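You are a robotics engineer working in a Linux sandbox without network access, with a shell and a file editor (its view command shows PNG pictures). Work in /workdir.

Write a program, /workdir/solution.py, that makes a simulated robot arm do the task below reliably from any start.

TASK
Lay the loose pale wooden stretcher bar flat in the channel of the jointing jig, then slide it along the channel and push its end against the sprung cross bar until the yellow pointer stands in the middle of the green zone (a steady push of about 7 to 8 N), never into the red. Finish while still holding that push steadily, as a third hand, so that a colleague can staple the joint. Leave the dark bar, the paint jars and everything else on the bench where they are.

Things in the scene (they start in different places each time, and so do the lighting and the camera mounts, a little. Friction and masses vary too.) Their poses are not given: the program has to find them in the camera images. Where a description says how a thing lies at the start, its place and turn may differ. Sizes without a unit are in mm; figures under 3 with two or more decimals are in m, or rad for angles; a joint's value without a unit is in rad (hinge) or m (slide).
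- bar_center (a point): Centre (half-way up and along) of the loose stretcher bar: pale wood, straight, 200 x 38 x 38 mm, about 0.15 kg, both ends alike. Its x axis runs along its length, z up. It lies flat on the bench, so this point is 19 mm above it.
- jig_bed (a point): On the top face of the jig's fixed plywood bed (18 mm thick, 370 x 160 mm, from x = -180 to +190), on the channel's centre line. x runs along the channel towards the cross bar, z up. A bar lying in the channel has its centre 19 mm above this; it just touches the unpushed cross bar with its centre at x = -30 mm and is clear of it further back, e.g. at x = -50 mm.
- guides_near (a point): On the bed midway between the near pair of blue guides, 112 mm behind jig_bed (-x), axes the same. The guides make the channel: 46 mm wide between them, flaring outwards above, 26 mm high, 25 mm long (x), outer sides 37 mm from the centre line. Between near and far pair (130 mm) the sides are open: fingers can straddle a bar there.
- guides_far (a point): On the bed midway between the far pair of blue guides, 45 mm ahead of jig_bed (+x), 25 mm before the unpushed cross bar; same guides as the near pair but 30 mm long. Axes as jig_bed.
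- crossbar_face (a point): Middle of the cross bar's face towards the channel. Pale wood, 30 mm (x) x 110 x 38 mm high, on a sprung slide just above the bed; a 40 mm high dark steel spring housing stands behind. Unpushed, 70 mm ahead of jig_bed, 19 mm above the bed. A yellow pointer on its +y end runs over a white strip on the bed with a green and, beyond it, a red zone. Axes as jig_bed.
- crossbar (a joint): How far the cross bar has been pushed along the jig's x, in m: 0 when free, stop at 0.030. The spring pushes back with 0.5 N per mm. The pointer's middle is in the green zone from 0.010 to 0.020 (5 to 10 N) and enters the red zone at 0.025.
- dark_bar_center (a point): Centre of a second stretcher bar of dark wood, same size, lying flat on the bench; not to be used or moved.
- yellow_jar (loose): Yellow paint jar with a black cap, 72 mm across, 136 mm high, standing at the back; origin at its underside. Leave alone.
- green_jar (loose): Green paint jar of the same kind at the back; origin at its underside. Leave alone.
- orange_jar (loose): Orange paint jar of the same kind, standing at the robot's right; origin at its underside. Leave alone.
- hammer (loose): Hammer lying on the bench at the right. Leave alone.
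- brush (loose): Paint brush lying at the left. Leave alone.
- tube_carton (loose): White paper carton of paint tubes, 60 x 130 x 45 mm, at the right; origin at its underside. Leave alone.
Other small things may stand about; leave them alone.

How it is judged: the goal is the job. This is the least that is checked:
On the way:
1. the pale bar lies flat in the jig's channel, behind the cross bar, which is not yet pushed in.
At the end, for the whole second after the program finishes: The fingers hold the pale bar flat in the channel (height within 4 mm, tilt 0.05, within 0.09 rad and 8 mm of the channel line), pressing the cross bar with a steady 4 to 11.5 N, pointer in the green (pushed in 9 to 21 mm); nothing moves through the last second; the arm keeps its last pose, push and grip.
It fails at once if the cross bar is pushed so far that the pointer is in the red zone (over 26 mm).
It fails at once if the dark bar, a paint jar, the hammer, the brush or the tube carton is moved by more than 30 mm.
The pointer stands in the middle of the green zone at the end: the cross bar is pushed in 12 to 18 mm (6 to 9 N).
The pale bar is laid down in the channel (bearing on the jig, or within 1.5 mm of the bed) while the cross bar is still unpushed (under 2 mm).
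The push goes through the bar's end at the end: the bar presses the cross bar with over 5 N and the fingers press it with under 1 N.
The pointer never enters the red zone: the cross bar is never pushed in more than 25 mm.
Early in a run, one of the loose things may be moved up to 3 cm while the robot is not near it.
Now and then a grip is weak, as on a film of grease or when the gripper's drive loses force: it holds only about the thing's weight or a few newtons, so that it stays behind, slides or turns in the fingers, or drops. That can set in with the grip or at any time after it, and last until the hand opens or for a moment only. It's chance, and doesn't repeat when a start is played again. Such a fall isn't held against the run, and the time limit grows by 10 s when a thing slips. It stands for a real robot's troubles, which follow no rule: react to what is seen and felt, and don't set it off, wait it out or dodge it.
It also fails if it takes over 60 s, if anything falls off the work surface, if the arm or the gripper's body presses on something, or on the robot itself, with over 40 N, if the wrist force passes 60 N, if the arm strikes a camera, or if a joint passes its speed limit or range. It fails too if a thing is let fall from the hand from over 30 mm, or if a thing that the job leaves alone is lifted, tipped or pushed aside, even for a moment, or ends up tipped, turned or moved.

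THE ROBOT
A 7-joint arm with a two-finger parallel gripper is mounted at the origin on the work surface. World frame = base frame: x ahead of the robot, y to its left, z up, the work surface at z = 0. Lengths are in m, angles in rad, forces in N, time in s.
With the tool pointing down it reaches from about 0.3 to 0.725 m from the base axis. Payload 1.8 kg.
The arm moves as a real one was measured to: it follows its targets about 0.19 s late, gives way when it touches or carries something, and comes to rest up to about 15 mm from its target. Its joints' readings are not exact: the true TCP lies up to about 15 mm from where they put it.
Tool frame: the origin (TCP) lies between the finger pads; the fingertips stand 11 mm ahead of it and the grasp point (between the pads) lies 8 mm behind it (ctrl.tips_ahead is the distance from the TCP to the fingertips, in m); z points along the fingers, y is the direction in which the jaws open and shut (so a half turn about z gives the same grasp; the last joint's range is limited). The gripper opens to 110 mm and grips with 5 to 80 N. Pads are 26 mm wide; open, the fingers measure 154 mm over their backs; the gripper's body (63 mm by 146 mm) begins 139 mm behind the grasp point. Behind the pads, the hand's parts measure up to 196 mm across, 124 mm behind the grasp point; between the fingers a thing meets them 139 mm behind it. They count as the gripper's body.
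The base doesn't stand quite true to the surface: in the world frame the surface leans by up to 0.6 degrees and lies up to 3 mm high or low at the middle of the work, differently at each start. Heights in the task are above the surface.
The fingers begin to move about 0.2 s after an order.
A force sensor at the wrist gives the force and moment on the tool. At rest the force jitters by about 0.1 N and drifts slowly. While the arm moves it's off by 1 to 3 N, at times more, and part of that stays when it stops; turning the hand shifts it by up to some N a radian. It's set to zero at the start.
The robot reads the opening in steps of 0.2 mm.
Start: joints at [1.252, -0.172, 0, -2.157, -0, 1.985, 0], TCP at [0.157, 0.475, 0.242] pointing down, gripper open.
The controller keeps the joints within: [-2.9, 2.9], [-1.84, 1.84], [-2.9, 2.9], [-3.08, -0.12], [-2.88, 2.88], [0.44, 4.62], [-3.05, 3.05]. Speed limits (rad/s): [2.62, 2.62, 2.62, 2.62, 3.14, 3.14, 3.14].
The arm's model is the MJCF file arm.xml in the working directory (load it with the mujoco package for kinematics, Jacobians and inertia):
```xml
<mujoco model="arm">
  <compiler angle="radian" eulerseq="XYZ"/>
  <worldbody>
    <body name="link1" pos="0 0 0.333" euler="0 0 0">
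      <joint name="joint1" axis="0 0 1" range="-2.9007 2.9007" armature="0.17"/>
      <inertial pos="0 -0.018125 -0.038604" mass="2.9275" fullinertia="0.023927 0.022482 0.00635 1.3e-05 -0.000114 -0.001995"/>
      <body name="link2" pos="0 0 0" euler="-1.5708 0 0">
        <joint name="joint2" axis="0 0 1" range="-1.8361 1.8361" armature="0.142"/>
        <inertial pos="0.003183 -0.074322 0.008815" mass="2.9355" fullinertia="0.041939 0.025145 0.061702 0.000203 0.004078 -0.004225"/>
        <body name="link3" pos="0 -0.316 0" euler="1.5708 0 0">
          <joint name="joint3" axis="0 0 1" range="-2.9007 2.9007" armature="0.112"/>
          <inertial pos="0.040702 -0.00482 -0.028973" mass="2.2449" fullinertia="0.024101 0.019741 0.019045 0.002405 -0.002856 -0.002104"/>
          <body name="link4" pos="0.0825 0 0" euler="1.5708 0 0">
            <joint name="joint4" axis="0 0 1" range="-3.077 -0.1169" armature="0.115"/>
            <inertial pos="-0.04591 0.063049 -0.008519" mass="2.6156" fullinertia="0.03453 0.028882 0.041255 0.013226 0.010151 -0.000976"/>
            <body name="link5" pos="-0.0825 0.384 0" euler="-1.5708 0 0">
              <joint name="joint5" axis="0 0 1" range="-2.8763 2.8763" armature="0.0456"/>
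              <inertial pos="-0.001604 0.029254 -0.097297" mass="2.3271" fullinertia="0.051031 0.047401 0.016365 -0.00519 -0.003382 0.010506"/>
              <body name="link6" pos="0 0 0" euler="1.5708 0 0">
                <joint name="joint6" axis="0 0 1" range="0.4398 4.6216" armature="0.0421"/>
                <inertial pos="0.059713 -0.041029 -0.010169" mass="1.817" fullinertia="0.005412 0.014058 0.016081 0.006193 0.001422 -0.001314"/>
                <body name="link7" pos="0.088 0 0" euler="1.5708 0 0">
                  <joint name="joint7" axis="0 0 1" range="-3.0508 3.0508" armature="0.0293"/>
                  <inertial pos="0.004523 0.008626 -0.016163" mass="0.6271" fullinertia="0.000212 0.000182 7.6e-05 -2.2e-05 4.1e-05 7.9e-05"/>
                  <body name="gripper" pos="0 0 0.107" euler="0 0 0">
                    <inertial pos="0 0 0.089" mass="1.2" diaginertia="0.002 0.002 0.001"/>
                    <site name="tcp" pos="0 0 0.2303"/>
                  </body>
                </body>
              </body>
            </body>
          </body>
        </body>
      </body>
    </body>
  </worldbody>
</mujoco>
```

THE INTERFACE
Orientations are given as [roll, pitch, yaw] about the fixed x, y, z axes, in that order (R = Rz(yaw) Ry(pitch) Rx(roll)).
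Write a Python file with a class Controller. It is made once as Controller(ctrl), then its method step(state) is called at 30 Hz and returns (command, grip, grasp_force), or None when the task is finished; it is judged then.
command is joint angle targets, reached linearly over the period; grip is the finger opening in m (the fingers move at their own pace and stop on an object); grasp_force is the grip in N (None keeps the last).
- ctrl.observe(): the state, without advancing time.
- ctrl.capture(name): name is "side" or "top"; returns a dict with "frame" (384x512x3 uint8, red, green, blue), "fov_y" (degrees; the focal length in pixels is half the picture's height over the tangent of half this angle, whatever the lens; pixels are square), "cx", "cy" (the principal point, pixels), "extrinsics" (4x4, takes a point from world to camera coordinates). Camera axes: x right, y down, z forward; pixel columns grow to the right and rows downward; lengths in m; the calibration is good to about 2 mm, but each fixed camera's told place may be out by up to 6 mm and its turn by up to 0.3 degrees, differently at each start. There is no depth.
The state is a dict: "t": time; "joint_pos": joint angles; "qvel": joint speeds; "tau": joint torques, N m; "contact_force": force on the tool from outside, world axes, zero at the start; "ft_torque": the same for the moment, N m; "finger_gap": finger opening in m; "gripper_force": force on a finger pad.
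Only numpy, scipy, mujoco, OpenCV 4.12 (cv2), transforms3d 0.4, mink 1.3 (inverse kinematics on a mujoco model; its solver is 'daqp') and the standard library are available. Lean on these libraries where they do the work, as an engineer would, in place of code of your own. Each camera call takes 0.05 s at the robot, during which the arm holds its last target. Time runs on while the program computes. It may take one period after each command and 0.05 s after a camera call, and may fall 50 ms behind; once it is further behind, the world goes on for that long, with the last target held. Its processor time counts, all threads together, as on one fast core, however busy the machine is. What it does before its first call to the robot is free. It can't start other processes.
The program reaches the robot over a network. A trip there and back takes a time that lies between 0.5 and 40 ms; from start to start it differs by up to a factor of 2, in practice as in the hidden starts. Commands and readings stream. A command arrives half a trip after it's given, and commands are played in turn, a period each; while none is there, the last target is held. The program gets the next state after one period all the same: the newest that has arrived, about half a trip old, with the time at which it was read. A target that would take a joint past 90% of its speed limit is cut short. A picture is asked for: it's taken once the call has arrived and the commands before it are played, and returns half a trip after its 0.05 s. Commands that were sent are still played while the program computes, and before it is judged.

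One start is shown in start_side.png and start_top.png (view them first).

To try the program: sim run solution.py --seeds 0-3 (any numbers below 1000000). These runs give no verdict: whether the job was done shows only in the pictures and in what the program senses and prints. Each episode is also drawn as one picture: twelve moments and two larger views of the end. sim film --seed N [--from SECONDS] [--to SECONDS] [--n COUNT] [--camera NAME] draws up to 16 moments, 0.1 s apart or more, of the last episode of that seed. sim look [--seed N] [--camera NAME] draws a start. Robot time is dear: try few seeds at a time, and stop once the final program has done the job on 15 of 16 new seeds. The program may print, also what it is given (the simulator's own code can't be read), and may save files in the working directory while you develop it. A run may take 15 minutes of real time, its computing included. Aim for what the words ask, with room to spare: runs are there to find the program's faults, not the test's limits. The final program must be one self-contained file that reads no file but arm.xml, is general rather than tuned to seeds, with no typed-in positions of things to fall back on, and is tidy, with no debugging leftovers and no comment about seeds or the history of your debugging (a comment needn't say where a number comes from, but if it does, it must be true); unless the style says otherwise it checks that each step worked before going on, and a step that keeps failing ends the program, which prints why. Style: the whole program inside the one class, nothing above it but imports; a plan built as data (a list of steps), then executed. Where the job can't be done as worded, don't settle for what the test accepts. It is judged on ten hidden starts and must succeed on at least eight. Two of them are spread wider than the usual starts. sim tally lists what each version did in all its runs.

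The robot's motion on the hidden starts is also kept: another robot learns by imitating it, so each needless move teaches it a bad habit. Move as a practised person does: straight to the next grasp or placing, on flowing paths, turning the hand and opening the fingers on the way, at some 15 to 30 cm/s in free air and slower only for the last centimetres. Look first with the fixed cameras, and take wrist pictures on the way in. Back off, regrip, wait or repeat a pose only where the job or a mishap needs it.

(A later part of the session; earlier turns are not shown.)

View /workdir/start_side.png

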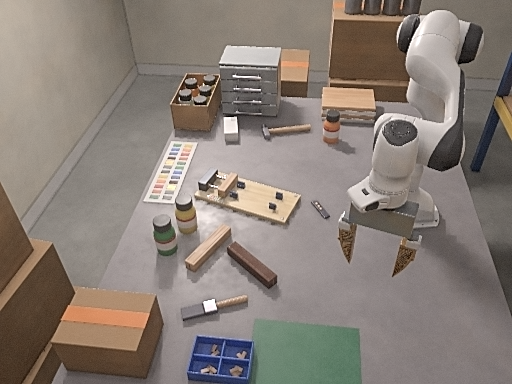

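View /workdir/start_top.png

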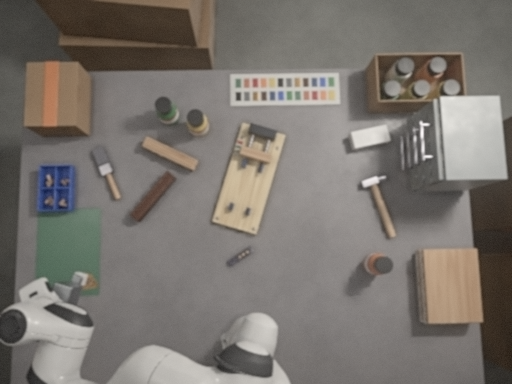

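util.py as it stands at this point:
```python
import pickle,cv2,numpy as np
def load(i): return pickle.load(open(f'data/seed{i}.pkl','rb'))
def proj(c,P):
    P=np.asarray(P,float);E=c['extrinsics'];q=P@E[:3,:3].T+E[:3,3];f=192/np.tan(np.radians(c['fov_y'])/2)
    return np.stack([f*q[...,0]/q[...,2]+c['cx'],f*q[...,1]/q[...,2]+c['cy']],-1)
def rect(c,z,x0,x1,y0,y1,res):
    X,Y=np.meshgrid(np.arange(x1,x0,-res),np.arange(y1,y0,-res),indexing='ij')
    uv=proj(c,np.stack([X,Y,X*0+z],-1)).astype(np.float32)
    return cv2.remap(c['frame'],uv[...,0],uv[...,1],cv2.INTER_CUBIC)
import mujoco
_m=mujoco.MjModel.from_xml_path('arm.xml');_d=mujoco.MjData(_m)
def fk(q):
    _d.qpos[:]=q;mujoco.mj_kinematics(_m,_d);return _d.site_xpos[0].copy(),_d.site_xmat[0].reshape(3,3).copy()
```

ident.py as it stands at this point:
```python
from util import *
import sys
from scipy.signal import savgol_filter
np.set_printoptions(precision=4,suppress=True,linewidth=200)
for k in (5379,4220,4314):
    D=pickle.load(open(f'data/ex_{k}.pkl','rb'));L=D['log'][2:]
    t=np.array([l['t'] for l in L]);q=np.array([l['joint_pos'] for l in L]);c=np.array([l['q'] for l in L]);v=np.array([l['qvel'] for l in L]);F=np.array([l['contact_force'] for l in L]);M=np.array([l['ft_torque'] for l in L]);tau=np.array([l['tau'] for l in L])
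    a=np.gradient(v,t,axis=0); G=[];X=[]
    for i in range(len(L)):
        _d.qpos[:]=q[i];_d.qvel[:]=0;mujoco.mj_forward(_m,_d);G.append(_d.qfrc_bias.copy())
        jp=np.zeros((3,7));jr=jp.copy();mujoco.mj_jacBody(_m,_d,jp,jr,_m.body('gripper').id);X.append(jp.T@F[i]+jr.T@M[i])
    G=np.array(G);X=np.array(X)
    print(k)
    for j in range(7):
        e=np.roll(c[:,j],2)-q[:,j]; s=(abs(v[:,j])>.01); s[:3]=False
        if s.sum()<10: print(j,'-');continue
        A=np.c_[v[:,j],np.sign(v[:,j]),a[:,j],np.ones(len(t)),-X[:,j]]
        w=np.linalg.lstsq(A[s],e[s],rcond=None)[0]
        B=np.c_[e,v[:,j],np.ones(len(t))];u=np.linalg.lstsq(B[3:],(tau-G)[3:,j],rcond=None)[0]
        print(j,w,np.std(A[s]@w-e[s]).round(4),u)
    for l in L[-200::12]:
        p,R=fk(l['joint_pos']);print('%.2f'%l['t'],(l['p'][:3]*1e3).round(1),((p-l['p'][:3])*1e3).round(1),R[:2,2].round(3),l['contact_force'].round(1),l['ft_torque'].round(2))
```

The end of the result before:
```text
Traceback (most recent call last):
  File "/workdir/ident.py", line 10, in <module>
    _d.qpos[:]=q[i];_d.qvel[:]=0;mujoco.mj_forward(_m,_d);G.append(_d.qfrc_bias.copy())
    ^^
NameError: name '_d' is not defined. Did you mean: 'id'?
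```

```bash
cd /workdir; sed -i 's/^import sys/from util import _m,_d/' ident.py; python ident.py
```

```text
5379
0 [ 0.1587  0.0046  0.0173 -0.0046 -0.0017] 0.0027 [102.7087 -16.5865   0.5388]
1 [ 0.239   0.0072  0.0186 -0.0028  0.0115] 0.0098 [ 97.7261 -22.0979  -0.2035]
2 [ 0.1471 -0.0002  0.0227  0.007   0.0014] 0.0012 [211.3413  66.3377  -1.0509]
3 [ 0.2771  0.0068  0.0219  0.0022 -0.0104] 0.0096 [10.8119 -1.0482 -0.1843]
4 -
5 [ 0.1246  0.0322  0.0196 -0.0083  0.0486] 0.0073 [13.3092 -1.1771  0.2102]
6 [ 0.1958  0.0132  0.0125  0.0097 -0.0237] 0.0055 [19.8943 -3.6629 -0.0659]
14.53 [ 532.6 -135.6   75.5] [-2.9  0.9  3.2] [-0.014  0.002] [ 0.6 -1.  -1.8] [-0.07 -0.12 -0.01]
14.93 [ 532.6 -135.6   69.5] [-2.9  0.9  3.2] [-0.014  0.002] [ 0.7 -1.3 -2.2] [-0.05 -0.12 -0.01]
15.32 [ 532.6 -135.6   63.5] [-2.9  0.9  3.2] [-0.014  0.002] [ 0.4 -1.1 -2.1] [-0.06 -0.12  0.  ]
15.72 [ 532.6 -135.6   57.5] [-3.1  0.2  5.1] [-0.015  0.002] [ 0.3 -2.7 -0.4] [-0.59  0.22  0.13]
16.12 [ 532.6 -135.6   51.5] [-3.7 -1.5  6.5] [-0.014  0.002] [-0.5 -3.5  0.3] [-0.86  0.41  0.19]
16.52 [ 532.6 -135.6   45.5] [-3.7 -2.1 10.9] [-0.014  0.002] [-0.9 -2.4  4.1] [-0.38  0.67  0.15]
16.93 [ 532.6 -135.6   39.5] [-3.3 -2.2 16.1] [-0.012  0.001] [-1.2 -2.3  7. ] [-0.16  0.92  0.13]
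17.32 [ 532.6 -135.6   34.5] [-3.  -2.2 20.2] [-0.01   0.001] [-1.9 -2.5 10.3] [-0.11  1.26  0.16]
17.73 [ 532.6 -135.6   34.5] [-2.9 -2.3 20. ] [-0.01   0.001] [-2.2 -2.7 11. ] [-0.1   1.37  0.16]
18.27 [ 537.7 -137.7   34.5] [-8.  -0.2 20. ] [-0.01   0.001] [-2.3 -2.7 11.3] [-0.08  1.42  0.16]
18.68 [ 543.2 -140.    34.5] [-13.3   2.1  19.8] [-0.01   0.001] [-3.  -2.3 11.9] [0.05 1.72 0.18]
19.07 [ 548.7 -142.3   34.5] [-15.3   3.   19.4] [-0.007  0.   ] [-3.6 -2.4 11.6] [0.12 1.94 0.17]
19.48 [ 554.3 -144.6   34.5] [-14.4   2.5  18.6] [-0.003 -0.001] [-3.6 -2.3 11.7] [0.1  2.01 0.2 ]
19.88 [ 559.8 -146.9   34.5] [-13.5   2.   17.9] [ 0.001 -0.002] [-3.8 -2.5 11.4] [0.09 2.07 0.19]
20.27 [ 565.4 -149.2   34.5] [-13.3   1.8  17.4] [ 0.002 -0.003] [-3.4 -2.6 11.2] [0.04 2.07 0.18]
20.68 [ 565.8 -149.4   34.5] [-10.4   0.4  17.2] [-0.    -0.002] [-3.7 -2.3 11.5] [0.06 2.17 0.15]
21.07 [ 565.8 -149.4   34.5] [-10.4   0.4  17.2] [-0.    -0.002] [-3.7 -2.2 11.5] [0.04 2.15 0.15]
4220
0 [ 0.1616  0.0035  0.0152 -0.0035 -0.0008] 0.0037 [ 97.748  -15.9146   0.4727]
1 [ 0.246   0.0079  0.0197 -0.0039  0.0125] 0.0116 [ 86.4983 -19.5581   0.0393]
2 [ 0.0855 -0.0004  0.01    0.0091  0.0019] 0.0005 [18.8949 81.089   0.4956]
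3 [ 0.2826  0.0073  0.023   0.0038 -0.0044] 0.011 [11.4068 -2.0841 -0.2184]
4 -
5 [ 0.1326  0.0295  0.0181 -0.0093  0.0353] 0.0082 [11.4529 -0.7174  0.2149]
6 [ 0.1774  0.02    0.0131  0.0065 -0.0037] 0.0051 [18.4496 -3.2322 -0.058 ]
13.20 [477.3 -21.4  90. ] [-4.1  0.5 -3.2] [-0.016  0.001] [-0.6 -0.1 -1.3] [-0.04 -0.04  0.  ]
13.76 [477.3 -21.4  88. ] [-3.9  0.5 -1.2] [-0.016  0.001] [-0.5  0.  -1.5] [-0.04 -0.05 -0.  ]
14.16 [477.3 -21.4  82. ] [-2.8  0.4  4.4] [-0.013  0.001] [-0.4  0.2 -1.3] [-0.03 -0.04  0.01]
14.56 [477.3 -21.4  76. ] [-2.7  0.4  4.2] [-0.013  0.001] [-0.6  0.3 -1.8] [-0.04 -0.02  0.  ]
14.96 [477.3 -21.4  70. ] [-2.6  0.4  4.2] [-0.013  0.001] [-0.6 -0.  -1.7] [-0.04 -0.04  0.01]
15.36 [477.3 -21.4  64. ] [-2.3  0.4  8.3] [-0.012  0.001] [-1.2 -0.3  2.4] [-0.05  0.38 -0.  ]
15.76 [477.3 -21.4  58. ] [-1.5  0.3 14.1] [-0.009  0.   ] [-2.4 -0.2  6.6] [-0.05  0.83  0.  ]
16.16 [477.3 -21.4  53. ] [-0.7  0.3 19. ] [-0.006  0.   ] [-3.6 -0.5 11. ] [-0.02  1.27  0.01]
16.56 [477.3 -21.4  53. ] [-0.3  0.3 19. ] [-0.004  0.   ] [-3.7 -0.6 11.6] [-0.08  1.32  0.01]
17.12 [482.4 -19.5  53. ] [-5.4 -1.6 19. ] [-0.004  0.   ] [-3.6 -0.6 11.2] [-0.09  1.27  0.04]
17.52 [488.  -17.4  53. ] [-9.6 -3.6 19. ] [-0.  0.] [-3.4 -0.9 11.7] [-0.26  1.28  0.04]
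17.92 [493.7 -15.3  53. ] [-10.4  -4.8  19. ] [ 0.003 -0.   ] [-3.1 -0.8 11.8] [-0.29  1.31  0.03]
18.32 [499.3 -13.2  53. ] [-9.6 -5.7 19. ] [ 0.006 -0.   ] [-3.1 -1.1 11.7] [-0.26  1.33  0.03]
18.72 [504.9 -11.1  53. ] [-9.8 -6.6 18.9] [ 0.008 -0.   ] [-4.8 -1.8 13. ] [-0.42  1.87  0.1 ]
19.12 [510.6  -9.1  53. ] [-12.   -7.8  18.9] [ 0.01 -0.  ] [-6.5 -2.6 13.7] [-0.64  2.38  0.13]
19.52 [511.   -8.9  53. ] [-10.8  -7.6  18.9] [ 0.006 -0.   ] [-7.  -3.1 14.3] [-0.79  2.61  0.12]
19.92 [511.   -8.9  53. ] [-10.8  -7.6  18.9] [ 0.005 -0.   ] [-7.1 -3.1 14.3] [-0.81  2.58  0.12]
4314
0 [ 0.1609  0.0044  0.0145 -0.0044  0.0005] 0.0026 [ 94.7899 -15.6932   0.3339]
1 [ 0.2275  0.011   0.0197 -0.0048  0.0109] 0.0105 [ 93.2195 -20.8404  -0.0794]
2 [-0.3367  0.0075  0.0109  0.01    0.0017] 0.0025 [41.6356 48.6455  0.1094]
3 [ 0.2845  0.0089  0.02    0.0045 -0.009 ] 0.0103 [ 5.7928  1.5204 -0.4847]
4 -
5 [ 0.1376  0.028   0.0181 -0.0079  0.0359] 0.0078 [11.7444 -0.4464  0.0223]
6 [0.2012 0.0163 0.0119 0.0093 0.0413] 0.0079 [20.8632 -4.0207 -0.0634]
14.91 [ 511.6 -169.5   70.5] [-2.4 -0.2  4.7] [-0.012  0.002] [ 0.  -0.6 -0.7] [-0.06 -0.07 -0.  ]
15.31 [ 511.6 -169.5   64.5] [-2.4 -0.2  4.8] [-0.012  0.002] [ 0.1 -0.6 -1. ] [-0.04 -0.06 -0.01]
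15.71 [ 511.6 -169.5   58.5] [-2.4 -0.2  4.8] [-0.012  0.002] [ 0.1 -0.4 -1.2] [-0.06 -0.06 -0.02]
16.11 [ 511.6 -169.5   52.5] [-1.5 -1.1  6.3] [-0.009  0.001] [-0.7 -1.3 -0.2] [-0.38 -0.03 -0.11]
16.51 [ 511.6 -169.5   46.5] [-1.3 -1.9  8.7] [-0.007  0.   ] [-1.4 -1.3  1.9] [-0.36  0.13 -0.02]
16.91 [ 511.6 -169.5   40.5] [-0.7 -2.1 12.4] [-0.003 -0.001] [-1.9 -1.2  3.6] [-0.24  0.17  0.01]
17.31 [ 511.6 -169.5   34.5] [-0.4 -2.2 15.5] [-0.001 -0.002] [-2.5 -0.6  5.8] [-0.03  0.27  0.01]
17.71 [ 511.6 -169.5   29.5] [-0.4 -2.3 20.1] [ 0.    -0.002] [-4.1 -0.2 10.5] [0.2  0.78 0.  ]
18.11 [ 511.6 -169.5   29.5] [-0.4 -2.3 20. ] [ 0.    -0.002] [-4.4 -0.2 11.4] [ 0.25  0.85 -0.  ]
18.66 [ 516.9 -170.7   29.5] [-5.7 -1.1 20. ] [ 0.    -0.002] [-4.6 -0.1 11.3] [0.27 0.91 0.01]
19.06 [ 522.8 -172.    29.5] [-11.5   0.2  20.1] [ 0.    -0.002] [-4.8 -0.1 11.1] [0.25 0.98 0.02]
19.46 [ 528.6 -173.3   29.5] [-11.9   0.1  20.4] [ 0.005 -0.003] [-4.6  0.1 11. ] [0.33 0.95 0.05]
19.86 [ 534.5 -174.6   29.5] [-10.7  -0.3  20.7] [ 0.01  -0.005] [-4.6  0.5 11.6] [0.39 1.07 0.07]
20.26 [ 540.4 -175.9   29.5] [-9.6 -0.8 21.1] [ 0.016 -0.007] [-4.6  0.6 12.2] [0.43 1.13 0.08]
20.66 [ 546.2 -177.2   29.5] [-11.3  -0.6  21.3] [ 0.015 -0.007] [-6.7  0.6 13. ] [0.53 1.65 0.1 ]
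21.06 [ 546.7 -177.3   29.5] [-10.2  -0.9  21.3] [ 0.011 -0.005] [-7.6  0.8 13.8] [0.61 1.86 0.08]
21.46 [ 546.7 -177.3   29.5] [-10.2  -0.9  21.3] [ 0.01  -0.005] [-7.6  0.8 13.7] [0.6  1.85 0.1 ]
```

```bash
cd /workdir; cat > ident2.py <<'E'
from util import *
from util import _m,_d
from scipy.optimize import least_squares
np.set_printoptions(precision=3,suppress=True,linewidth=200)
for lagn in (1,2,3):
  AA=[];BB=[];FR=[];V=[]
  for k in (5379,4220,4314):
    D=pickle.load(open(f'data/ex_{k}.pkl','rb'));L=D['log'][2:]
    g=lambda n:np.array([l[n] for l in L]);t,q,c,v,F,M,tau=map(g,('t','joint_pos','q','qvel','contact_force','ft_torque','tau'))
    a=np.gradient(v,t,axis=0)
    for i in range(4,len(L)):
        if t[i]-t[i-4]>.15: continue
        _d.qpos[:]=q[i];_d.qvel[:]=v[i];mujoco.mj_forward(_m,_d)
        jp=np.zeros((3,7));jr=jp.copy();mujoco.mj_jac(_m,_d,jp,jr,_d.xpos[_m.body('gripper').id],_m.body('gripper').id)
        e=c[i-lagn]-q[i]
        AA.append(np.c_[np.diag(e),jp.T@jp@e,jr.T@jr@e,-np.diag(v[i]),-jp.T@jp@v[i],-jr.T@jr@v[i],np.eye(7)]);BB.append(tau[i]-_d.qfrc_bias)
        Ma=np.zeros(7);mujoco.mj_mulM(_m,_d,Ma,a[i]);FR.append(tau[i]-_d.qfrc_bias-Ma+jp.T@F[i]+jr.T@M[i]);V.append(v[i])
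  A=np.vstack(AA);B=np.concatenate(BB);w=np.linalg.lstsq(A,B,rcond=None)[0];print(lagn,w[:9],w[9:18],w[18:],(A@w-B).reshape(-1,7).std(0))
FR=np.array(FR);V=np.array(V)
for j in range(7):
    s=abs(V[:,j])>.01
    if s.sum()>10: print(j,np.linalg.lstsq(np.c_[np.sign(V[s,j]),V[s,j],np.ones(s.sum())],FR[s,j],rcond=None)[0])
E
python ident2.py
python - <<'E'
from util import *
ims=[]
for k,tag in ((4314,'hover'),(4314,'down'),(5379,'hover'),(4220,'down'),(5379,'over'),(4220,'over')):
    d=[x for x in pickle.load(open(f'data/ex_{k}.pkl','rb'))['pics'] if x['tag']==tag][0]
    p,R=fk(d['st1']['joint_pos']);u,v=proj(d['side'],p).astype(int)
    ims.append(cv2.resize(d['side']['frame'][v-65:v+20,u-40:u+45],None,fx=8,fy=8,interpolation=cv2.INTER_CUBIC))
cv2.imwrite('pics/a.png',np.vstack([np.hstack(ims[:3]),np.hstack(ims[3:])])[:,:,::-1])
E
```

View /workdir/pics/a.png

```text
1 [  -2.897   40.925  -26.045    9.709 1696.551   19.406   11.594  258.771    8.64 ] [ 0.79  11.244 31.068  2.593 -1.594  2.898  2.289 43.068  2.078] [-0.196  0.036  0.644 -0.107  0.043  0.028 -0.015] [0.357 0.773 0.275 0.53  0.084 0.139 0.141]
2 [   8.056   37.724  -11.058   15.623 1052.729   21.901   11.706  311.084   11.291] [ 2.521 10.176 21.785  4.402 -1.935  2.947  2.009 44.231  2.339] [-0.209  0.016  0.461 -0.104  0.03  -0.013 -0.011] [0.294 0.528 0.208 0.376 0.067 0.098 0.098]
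3 [ 27.42   33.352   9.225  22.179 290.251  23.989  10.636 362.617  14.383] [ 4.636  8.963  8.668  6.014 -2.192  2.731  1.507 42.031  2.494] [-0.188  0.013  0.236 -0.105  0.015 -0.05  -0.002] [0.204 0.282 0.137 0.214 0.055 0.066 0.065]
0 [ 0.168  0.061 -0.168]
1 [ 1.359 -0.521 -0.635]
2 [-0.657 56.376  0.24 ]
3 [0.713 0.194 0.14 ]
5 [ 0.774 -0.365 -0.213]
6 [ 0.393 -0.03  -0.016]
```

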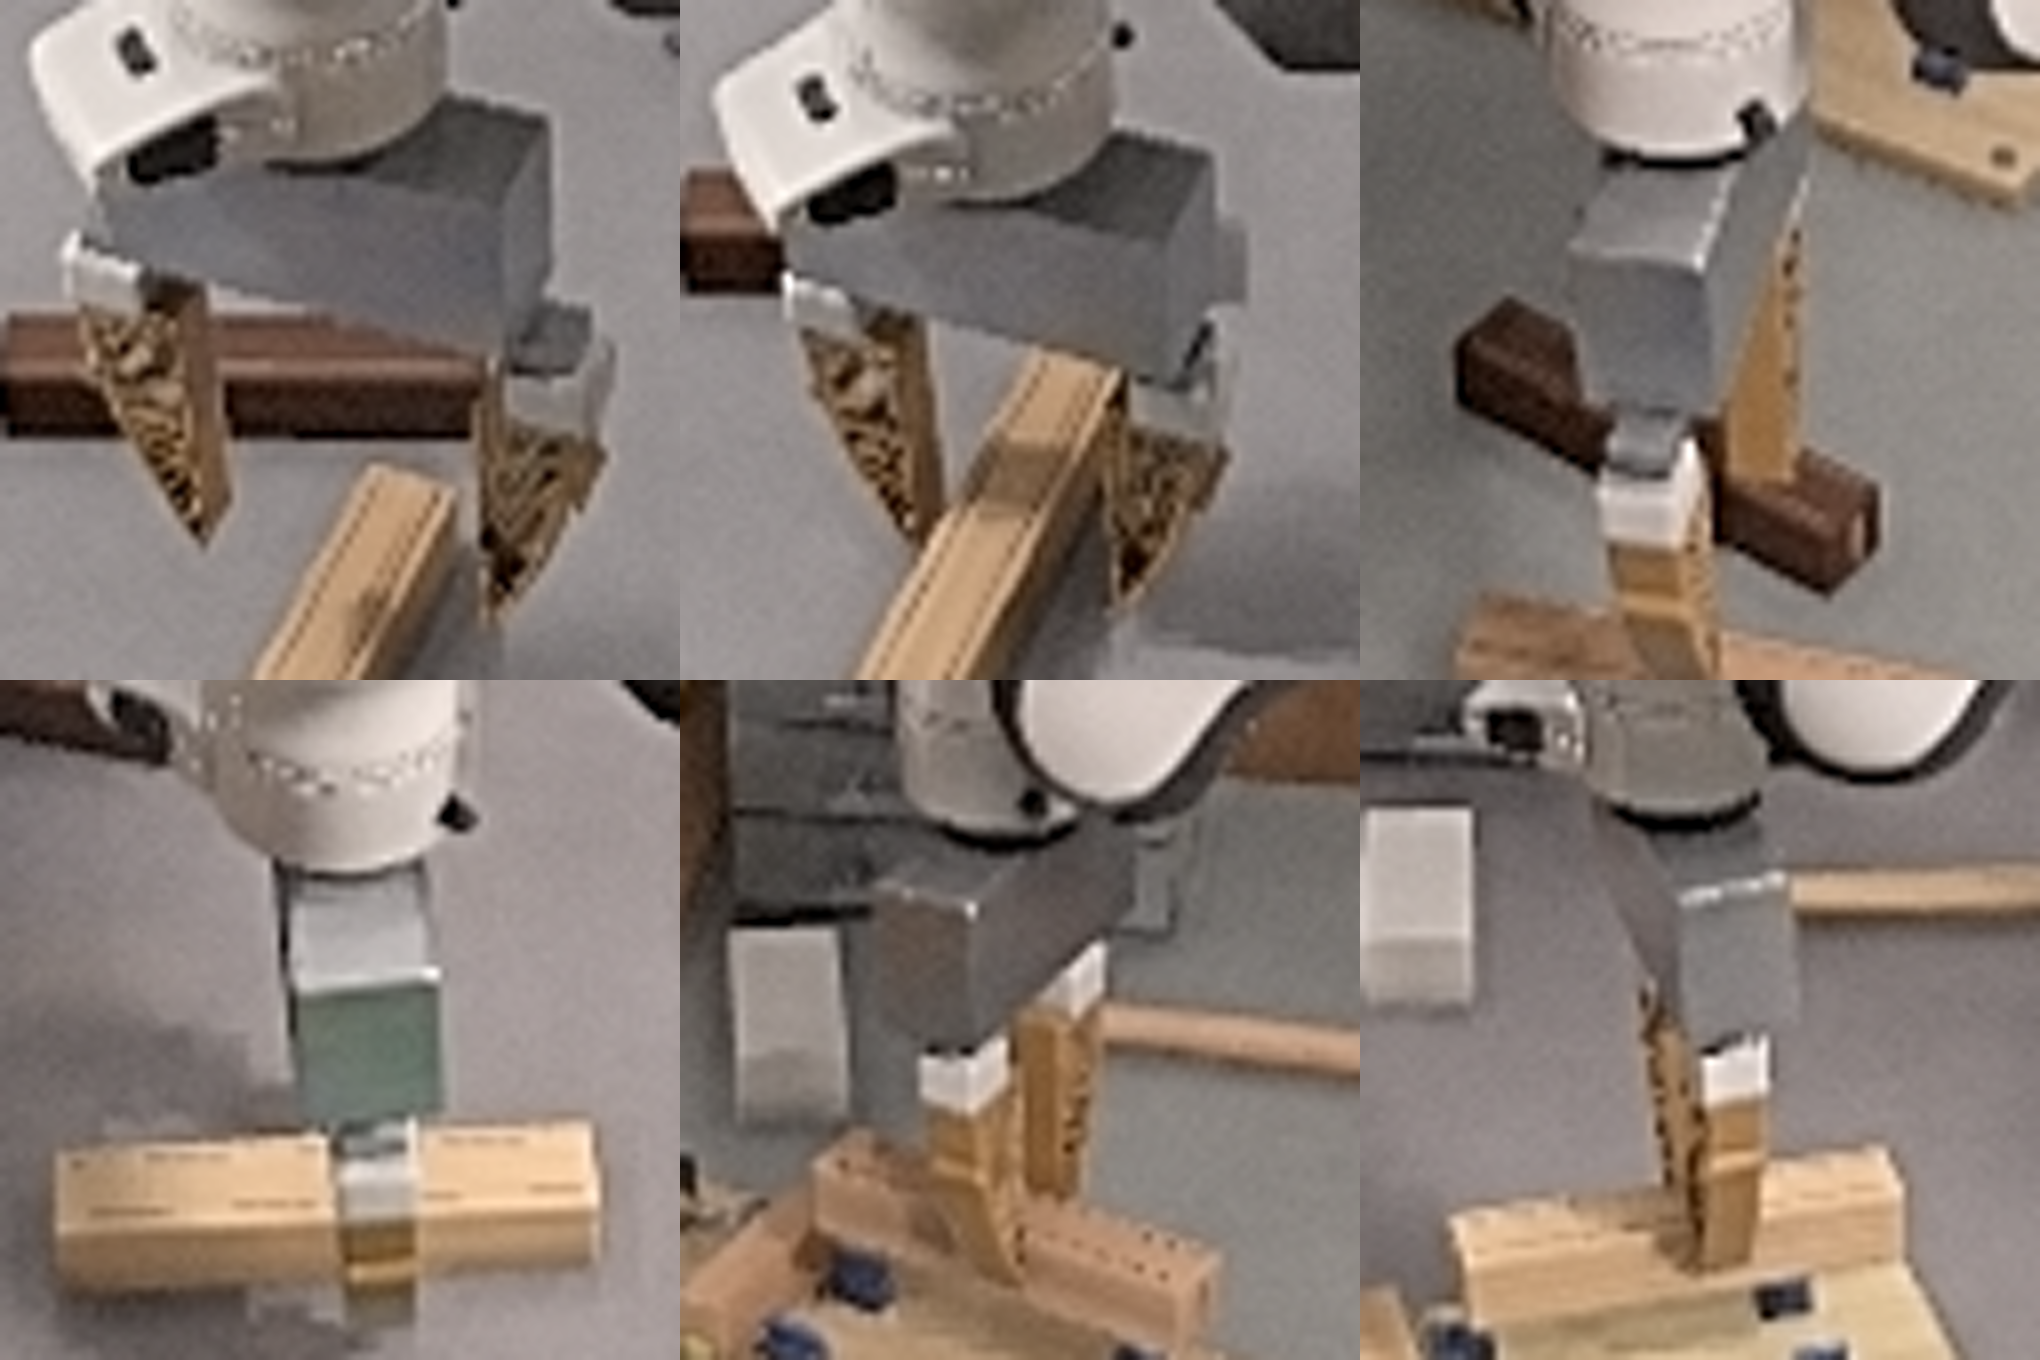

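```bash
cd /workdir; sed -i 's/for lagn in (1,2,3)/for lagn in (3,4,5)/' ident2.py; python ident2.py
cat > vis.py <<'E'
from util import *
from itertools import product
from scipy.spatial.transform import Rotation as Rot
CORN=np.array(list(product((0,1),repeat=3)))
FACES=np.array([[0,1,3,2],[4,6,7,5],[0,4,5,1],[2,3,7,6],[0,2,6,4],[1,5,7,3]])
EDGES=np.array([(a,b,*[f for f in range(6) if a in FACES[f] and b in FACES[f]]) for a in range(8) for b in range(a) if a^b in(1,2,4)])
def box(x,y,z): return np.array(list(product(x,y,z)),float)
def planes(v):
    f=v[FACES];n=np.cross(f[:,2]-f[:,0],f[:,3]-f[:,1]);n/=np.linalg.norm(n,axis=1)[:,None]
    c=f.mean(1);n*=np.sign(((c-v.mean(0))*n).sum(1))[:,None];return n,(n*c).sum(1)
def eye(c): E=c['extrinsics'];return -E[:3,:3].T@E[:3,3]
def outline(c,parts,blockers=(),step=.005,sil=False,ids=False):
    o=eye(c);P=[];N=[];I=[]
    for k,v in enumerate(parts):
        n,d=planes(v);front=n@o>d;uv=proj(c,v)
        for ei,(a,b,f,g) in enumerate(EDGES):
            cnt=int(front[f])+int(front[g])
            if cnt==0 or (sil and cnt==2): continue
            t=uv[b]-uv[a];m=int(np.linalg.norm(t)/1.5)
            if m<2: continue
            nn=np.array([-t[1],t[0]])/np.linalg.norm(t);nn*=np.sign(nn@(uv[a]-uv.mean(0)))
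            P.append(v[a]+np.outer((np.arange(m)+.5)/m,v[b]-v[a]));N.append(np.tile(nn,(m,1)));I.append(np.full(m,k*12+ei))
    P=np.vstack(P);N=np.vstack(N);I=np.concatenate(I);keep=np.ones(len(P),bool)
    for v in list(parts)+list(blockers):
        n,d=planes(v);den=(o-P)@n.T;t=(d-.0005-P@n.T)/np.where(abs(den)<1e-9,1e-9,den)
        lo=np.where(den<0,t,0).max(1).clip(0);hi=np.where(den>=0,t,1).min(1);keep&=lo>=hi
    return (P[keep],N[keep],I[keep]) if ids else (P[keep],N[keep])
def place(parts,p,R): return [v@R.T+p for v in parts]
def Rz(a): return Rot.from_euler('z',a).as_matrix()
HAND=dict(bx=.0315,by=.073,b0=-.147,b1=-.222,fw=.013,tw=.009,ft=.04,tt=.003,f0=-.095,tz=.011,m0=.014,m1=.043,mw=.015,mz0=-.108,mz1=-.132,kt=.034,kz=-.07)
def hand(gap,h=HAND):
    out=[box((-h['bx'],h['bx']),(-h['by'],h['by']),(h['b1'],h['b0']))]
    for s in(-1,1):
        f=np.array([[x*w,s*(gap/2+y*t),z] for x in(-1,1) for y in(0,1) for w,t,z in((h['fw'],h['ft'],h['mz0']),(h['tw'],h['tt'],h['tz']))])
        out+=[f,box((-h['mw'],h['mw']),(s*(gap/2+h['m0']),s*(gap/2+h['m1'])),(h['mz1'],h['mz0'])), box((-h['fw'],h['fw']),(s*gap/2,s*(gap/2+h['m0'])),(h['b0'],h['mz0']))]
    return out
def wrist(): return [box((-.045,.045),(-.045,.045),(-.45,-.228))]
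def draw(c,P,uv0,size=90,k=6,col=(0,255,0),im=None):
    u,v=(np.array(uv0)-size/2).astype(int)
    if im is None:
        f=np.pad(c['frame'],((80,80),(80,80),(0,0)));im=cv2.resize(f[v+80:v+80+size,u+80:u+80+size],None,fx=k,fy=k,interpolation=cv2.INTER_CUBIC)
    for a in (proj(c,P)-[u,v]+.5)*k: cv2.circle(im,tuple(a.astype(int).tolist()),1,col,-1)
    return im
UP=3
MIX=np.array([[.33,.34,.33],[1.2,0,-1.2],[.7,-1.4,.7]],np.float32)
def tensor(img):
    f=cv2.resize(cv2.transform(img,MIX),None,fx=UP,fy=UP,interpolation=cv2.INTER_CUBIC);f=cv2.GaussianBlur(f,(0,0),1.5)
    gx=cv2.Sobel(f,cv2.CV_32F,1,0,scale=UP/8);gy=cv2.Sobel(f,cv2.CV_32F,0,1,scale=UP/8);one=np.ones((1,3),np.float32)
    return cv2.merge([cv2.transform(a*b,one) for a,b in((gx,gx),(gx,gy),(gy,gy))])
class Ev:
    def __init__(s,c,uv,ref=None,m=16):
        s.lo=np.maximum(uv.min(0)-m,0).astype(int);hi=(uv.max(0)+m).astype(int);w=np.s_[s.lo[1]:hi[1],s.lo[0]:hi[0]]
        a=c['frame'][w].astype(np.float32);s.T=[tensor(a)]
        if ref is not None: s.T.append(tensor(a-ref['frame'][w]))
    def __call__(s,uv,N):
        mp=((uv-s.lo+.5)*UP-.5).astype(np.float32);a,b=N[:,0].astype(np.float32),N[:,1].astype(np.float32);e=[]
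        for T in s.T:
            t=cv2.remap(T,mp,None,cv2.INTER_LINEAR);al=t[...,0]*a*a+2*t[...,1]*a*b+t[...,2]*b*b
            e.append(np.sqrt(np.maximum(al-(t[...,0]+t[...,2]-al),0)))
        e=np.min(e,0);return e/(e+15)
def search(ev,c,P,N,moves,span,step):
    uv=proj(c,P);J=np.stack([(proj(c,P+1e-3*m)-uv)/1e-3 for m in moves]);best=np.zeros(len(moves));step=np.array(step)
    axes=[np.arange(-round(a/b),round(a/b)+1)*b for a,b in zip(span,step)]
    for r in range(3):
        G=best+np.stack(np.meshgrid(*axes),-1).reshape(-1,len(moves));sc=ev(uv+np.tensordot(G,J,1),N).mean(1);best=G[sc.argmax()]
        if r==0: med=np.median(sc)
        step=step/2.5;axes=[np.arange(-2,3)*b for b in step]
    return best,sc.max(),med
E
cat > t1.py <<'E'
from vis import *
import time
np.set_printoptions(precision=1,suppress=True,linewidth=200)
S=[]
for k in (5379,4220,4314):
    D=pickle.load(open(f'data/ex_{k}.pkl','rb'))['pics']
    for d in D: S.append((k,d['tag'],d['side'],d['st1'],D[0]['side'] if d['tag']!='start' else None))
for i in range(2,12): d=load(i);S.append((i,'start',d['side'][0],d['state'],None))
def fit(s,h):
    k,tag,c,st,ref=s;p,R=fk(st['joint_pos']);ray=p-eye(c);ray/=np.linalg.norm(ray);a=np.cross(ray,[0,0,1]);a/=np.linalg.norm(a);b=np.cross(a,ray)
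    bl=wrist()+([box((-.1,.1),(-.019,.019),(-.012,.026))] if st['finger_gap']<.05 else [])
    P,N=outline(c,place(hand(st['finger_gap'],h),p,R),place(bl,p,R));ev=Ev(c,proj(c,P),ref)
    w,sc,med=search(ev,c,P,N,[a,b],[.027,.027],[.003,.003]);return w,sc,med,p+w@[a,b],R,ev,bl,P+w@[a,b]
if __name__=='__main__':
  h=dict(HAND)
  for it in range(3):
    F=[fit(s,h) for s in S]
    def tot(h):
        r=0
        for s,f in zip(S,F):
            P,N=outline(s[2],place(hand(s[3]['finger_gap'],h),f[3],f[4]),place(f[6],f[3],f[4]));r+=f[5](proj(s[2],P)[None],N).mean()
        return r/len(S)
    for key in h:
        if key in('tz','kt','kz','f0'):continue
        c=[h[key]+x for x in np.arange(-4,5)*(.002 if it==0 else .001) if h[key]*(h[key]+x)>0 and abs(h[key]+x)>.0009];h[key]=round(c[np.argmax([tot({**h,key:x}) for x in c])],4)
    print(tot(h),{k:float(v) for k,v in h.items()})
  ims=[]
  for s in S:
    t=time.time();f=fit(s,h);print(s[:2],f[0]*1e3,'%.2f %.2f %.3f'%(f[1],f[2],time.time()-t))
    if s[1] in('hover','hover2','over','start') and len(ims)<12: ims.append(draw(s[2],f[7],proj(s[2],f[7]).mean(0),84))
  cv2.imwrite('pics/a.png',np.vstack([np.hstack(ims[i:i+4]) for i in(0,4,8)])[:,:,::-1])
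E
python t1.py
```

View /workdir/pics/a.png

```text
3 [ 27.42   33.352   9.225  22.179 290.251  23.989  10.636 362.617  14.383] [ 4.636  8.963  8.668  6.014 -2.192  2.731  1.507 42.031  2.494] [-0.188  0.013  0.236 -0.105  0.015 -0.05  -0.002] [0.204 0.282 0.137 0.214 0.055 0.066 0.065]
4 [  49.648   29.445   32.469   27.175 -379.      25.389    8.969  403.038   17.102] [ 5.772  7.93  -6.373  6.747 -2.198  2.218  0.964 35.308  2.393] [-0.147  0.019 -0.001 -0.107  0.001 -0.078  0.009] [0.16  0.13  0.14  0.144 0.057 0.06  0.06 ]
5 [  -2.985   64.138   58.278    7.354 4343.506    6.946   15.346   14.646    0.194] [  0.891   9.014 -12.069   0.47    0.294  -1.249   0.817  -6.359   0.372] [ 0.002  0.171  0.227 -0.229  0.095  0.224 -0.014] [0.796 1.772 0.642 1.208 0.163 0.312 0.202]
0 [ 0.168  0.061 -0.168]
1 [ 1.359 -0.521 -0.635]
2 [-0.657 56.376  0.24 ]
3 [0.713 0.194 0.14 ]
5 [ 0.774 -0.365 -0.213]
6 [ 0.393 -0.03  -0.016]
0.38215205 {'bx': 0.0295, 'by': 0.071, 'b0': -0.147, 'b1': -0.214, 'fw': 0.015, 'tw': 0.011, 'ft': 0.044, 'tt': 0.007, 'f0': -0.095, 'tz': 0.011, 'm0': 0.012, 'm1': 0.043, 'mw': 0.015, 'mz0': -0.108, 'mz1': -0.132, 'kt': 0.034, 'kz': -0.07}
0.43238324 {'bx': 0.0275, 'by': 0.071, 'b0': -0.146, 'b1': -0.214, 'fw': 0.015, 'tw': 0.012, 'ft': 0.044, 'tt': 0.007, 'f0': -0.095, 'tz': 0.011, 'm0': 0.012, 'm1': 0.042, 'mw': 0.015, 'mz0': -0.108, 'mz1': -0.131, 'kt': 0.034, 'kz': -0.07}
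0.44271526 {'bx': 0.0265, 'by': 0.071, 'b0': -0.146, 'b1': -0.213, 'fw': 0.015, 'tw': 0.012, 'ft': 0.043, 'tt': 0.007, 'f0': -0.095, 'tz': 0.011, 'm0': 0.012, 'm1': 0.042, 'mw': 0.015, 'mz0': -0.108, 'mz1': -0.131, 'kt': 0.034, 'kz': -0.07}
(5379, 'start') [9.  0.7] 0.51 0.16 0.014
(5379, 'hover') [ 12.  -10.1] 0.40 0.15 0.015
(5379, 'hover2') [11.8 -8.3] 0.36 0.14 0.012
(5379, 'down') [10.8 -8. ] 0.38 0.13 0.011
(5379, 'grip') [ 10.8 -10.2] 0.39 0.13 0.010
(5379, 'lift') [ 10.2 -10.8] 0.41 0.16 0.011
(5379, 'over') [  3.5 -10.8] 0.37 0.15 0.011
(5379, 'over2') [  6.  -11.5] 0.37 0.15 0.010
(5379, 'laid') [ 4.7 -9.7] 0.37 0.15 0.010
(5379, 'push') [  4.8 -10.3] 0.36 0.16 0.010
(4220, 'start') [7.7 2.3] 0.53 0.16 0.012
(4220, 'hover') [11.5 -3.7] 0.50 0.07 0.011
(4220, 'hover2') [10.8 -3.7] 0.49 0.08 0.012
(4220, 'down') [12.  -2.5] 0.44 0.08 0.012
(4220, 'grip') [11.3 -3. ] 0.46 0.11 0.011
(4220, 'lift') [11.5 -3.7] 0.51 0.10 0.013
(4220, 'over') [ 9.5 -5.3] 0.47 0.18 0.014
(4220, 'over2') [ 9.5 -4.8] 0.52 0.19 0.014
(4220, 'laid') [ 9.5 -5.3] 0.50 0.19 0.013
(4220, 'push') [ 9.7 -4.8] 0.52 0.18 0.014
(4314, 'start') [5.3 2.3] 0.46 0.13 0.016
(4314, 'hover') [ 5.  -2.5] 0.37 0.12 0.018
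(4314, 'hover2') [ 6.  -2.5] 0.39 0.14 0.016
(4314, 'down') [ 5.3 -1.8] 0.38 0.14 0.013
(4314, 'grip') [ 5.5 -2.8] 0.39 0.14 0.012
(4314, 'lift') [ 7.2 -3.7] 0.36 0.13 0.013
(4314, 'over') [-1.8 -5.5] 0.41 0.17 0.010
(4314, 'over2') [-1.8 -6. ] 0.43 0.17 0.012
(4314, 'laid') [-1.7 -5.3] 0.41 0.17 0.014
(4314, 'push') [-1.2 -5.5] 0.46 0.19 0.013
(2, 'start') [-0.5 -4.8] 0.51 0.15 0.015
(3, 'start') [7.7 3.5] 0.50 0.16 0.016
(4, 'start') [6.  0.7] 0.51 0.14 0.017
(5, 'start') [6.  2.5] 0.52 0.15 0.015
(6, 'start') [7.8 0. ] 0.52 0.15 0.016
(7, 'start') [5.3 1.8] 0.45 0.13 0.016
(8, 'start') [8.3 9.5] 0.46 0.14 0.016
(9, 'start') [ 4.8 -5.5] 0.49 0.15 0.016
(10, 'start') [ 9.  -2.3] 0.54 0.14 0.014
(11, 'start') [0.7 4.8] 0.47 0.14 0.014
```

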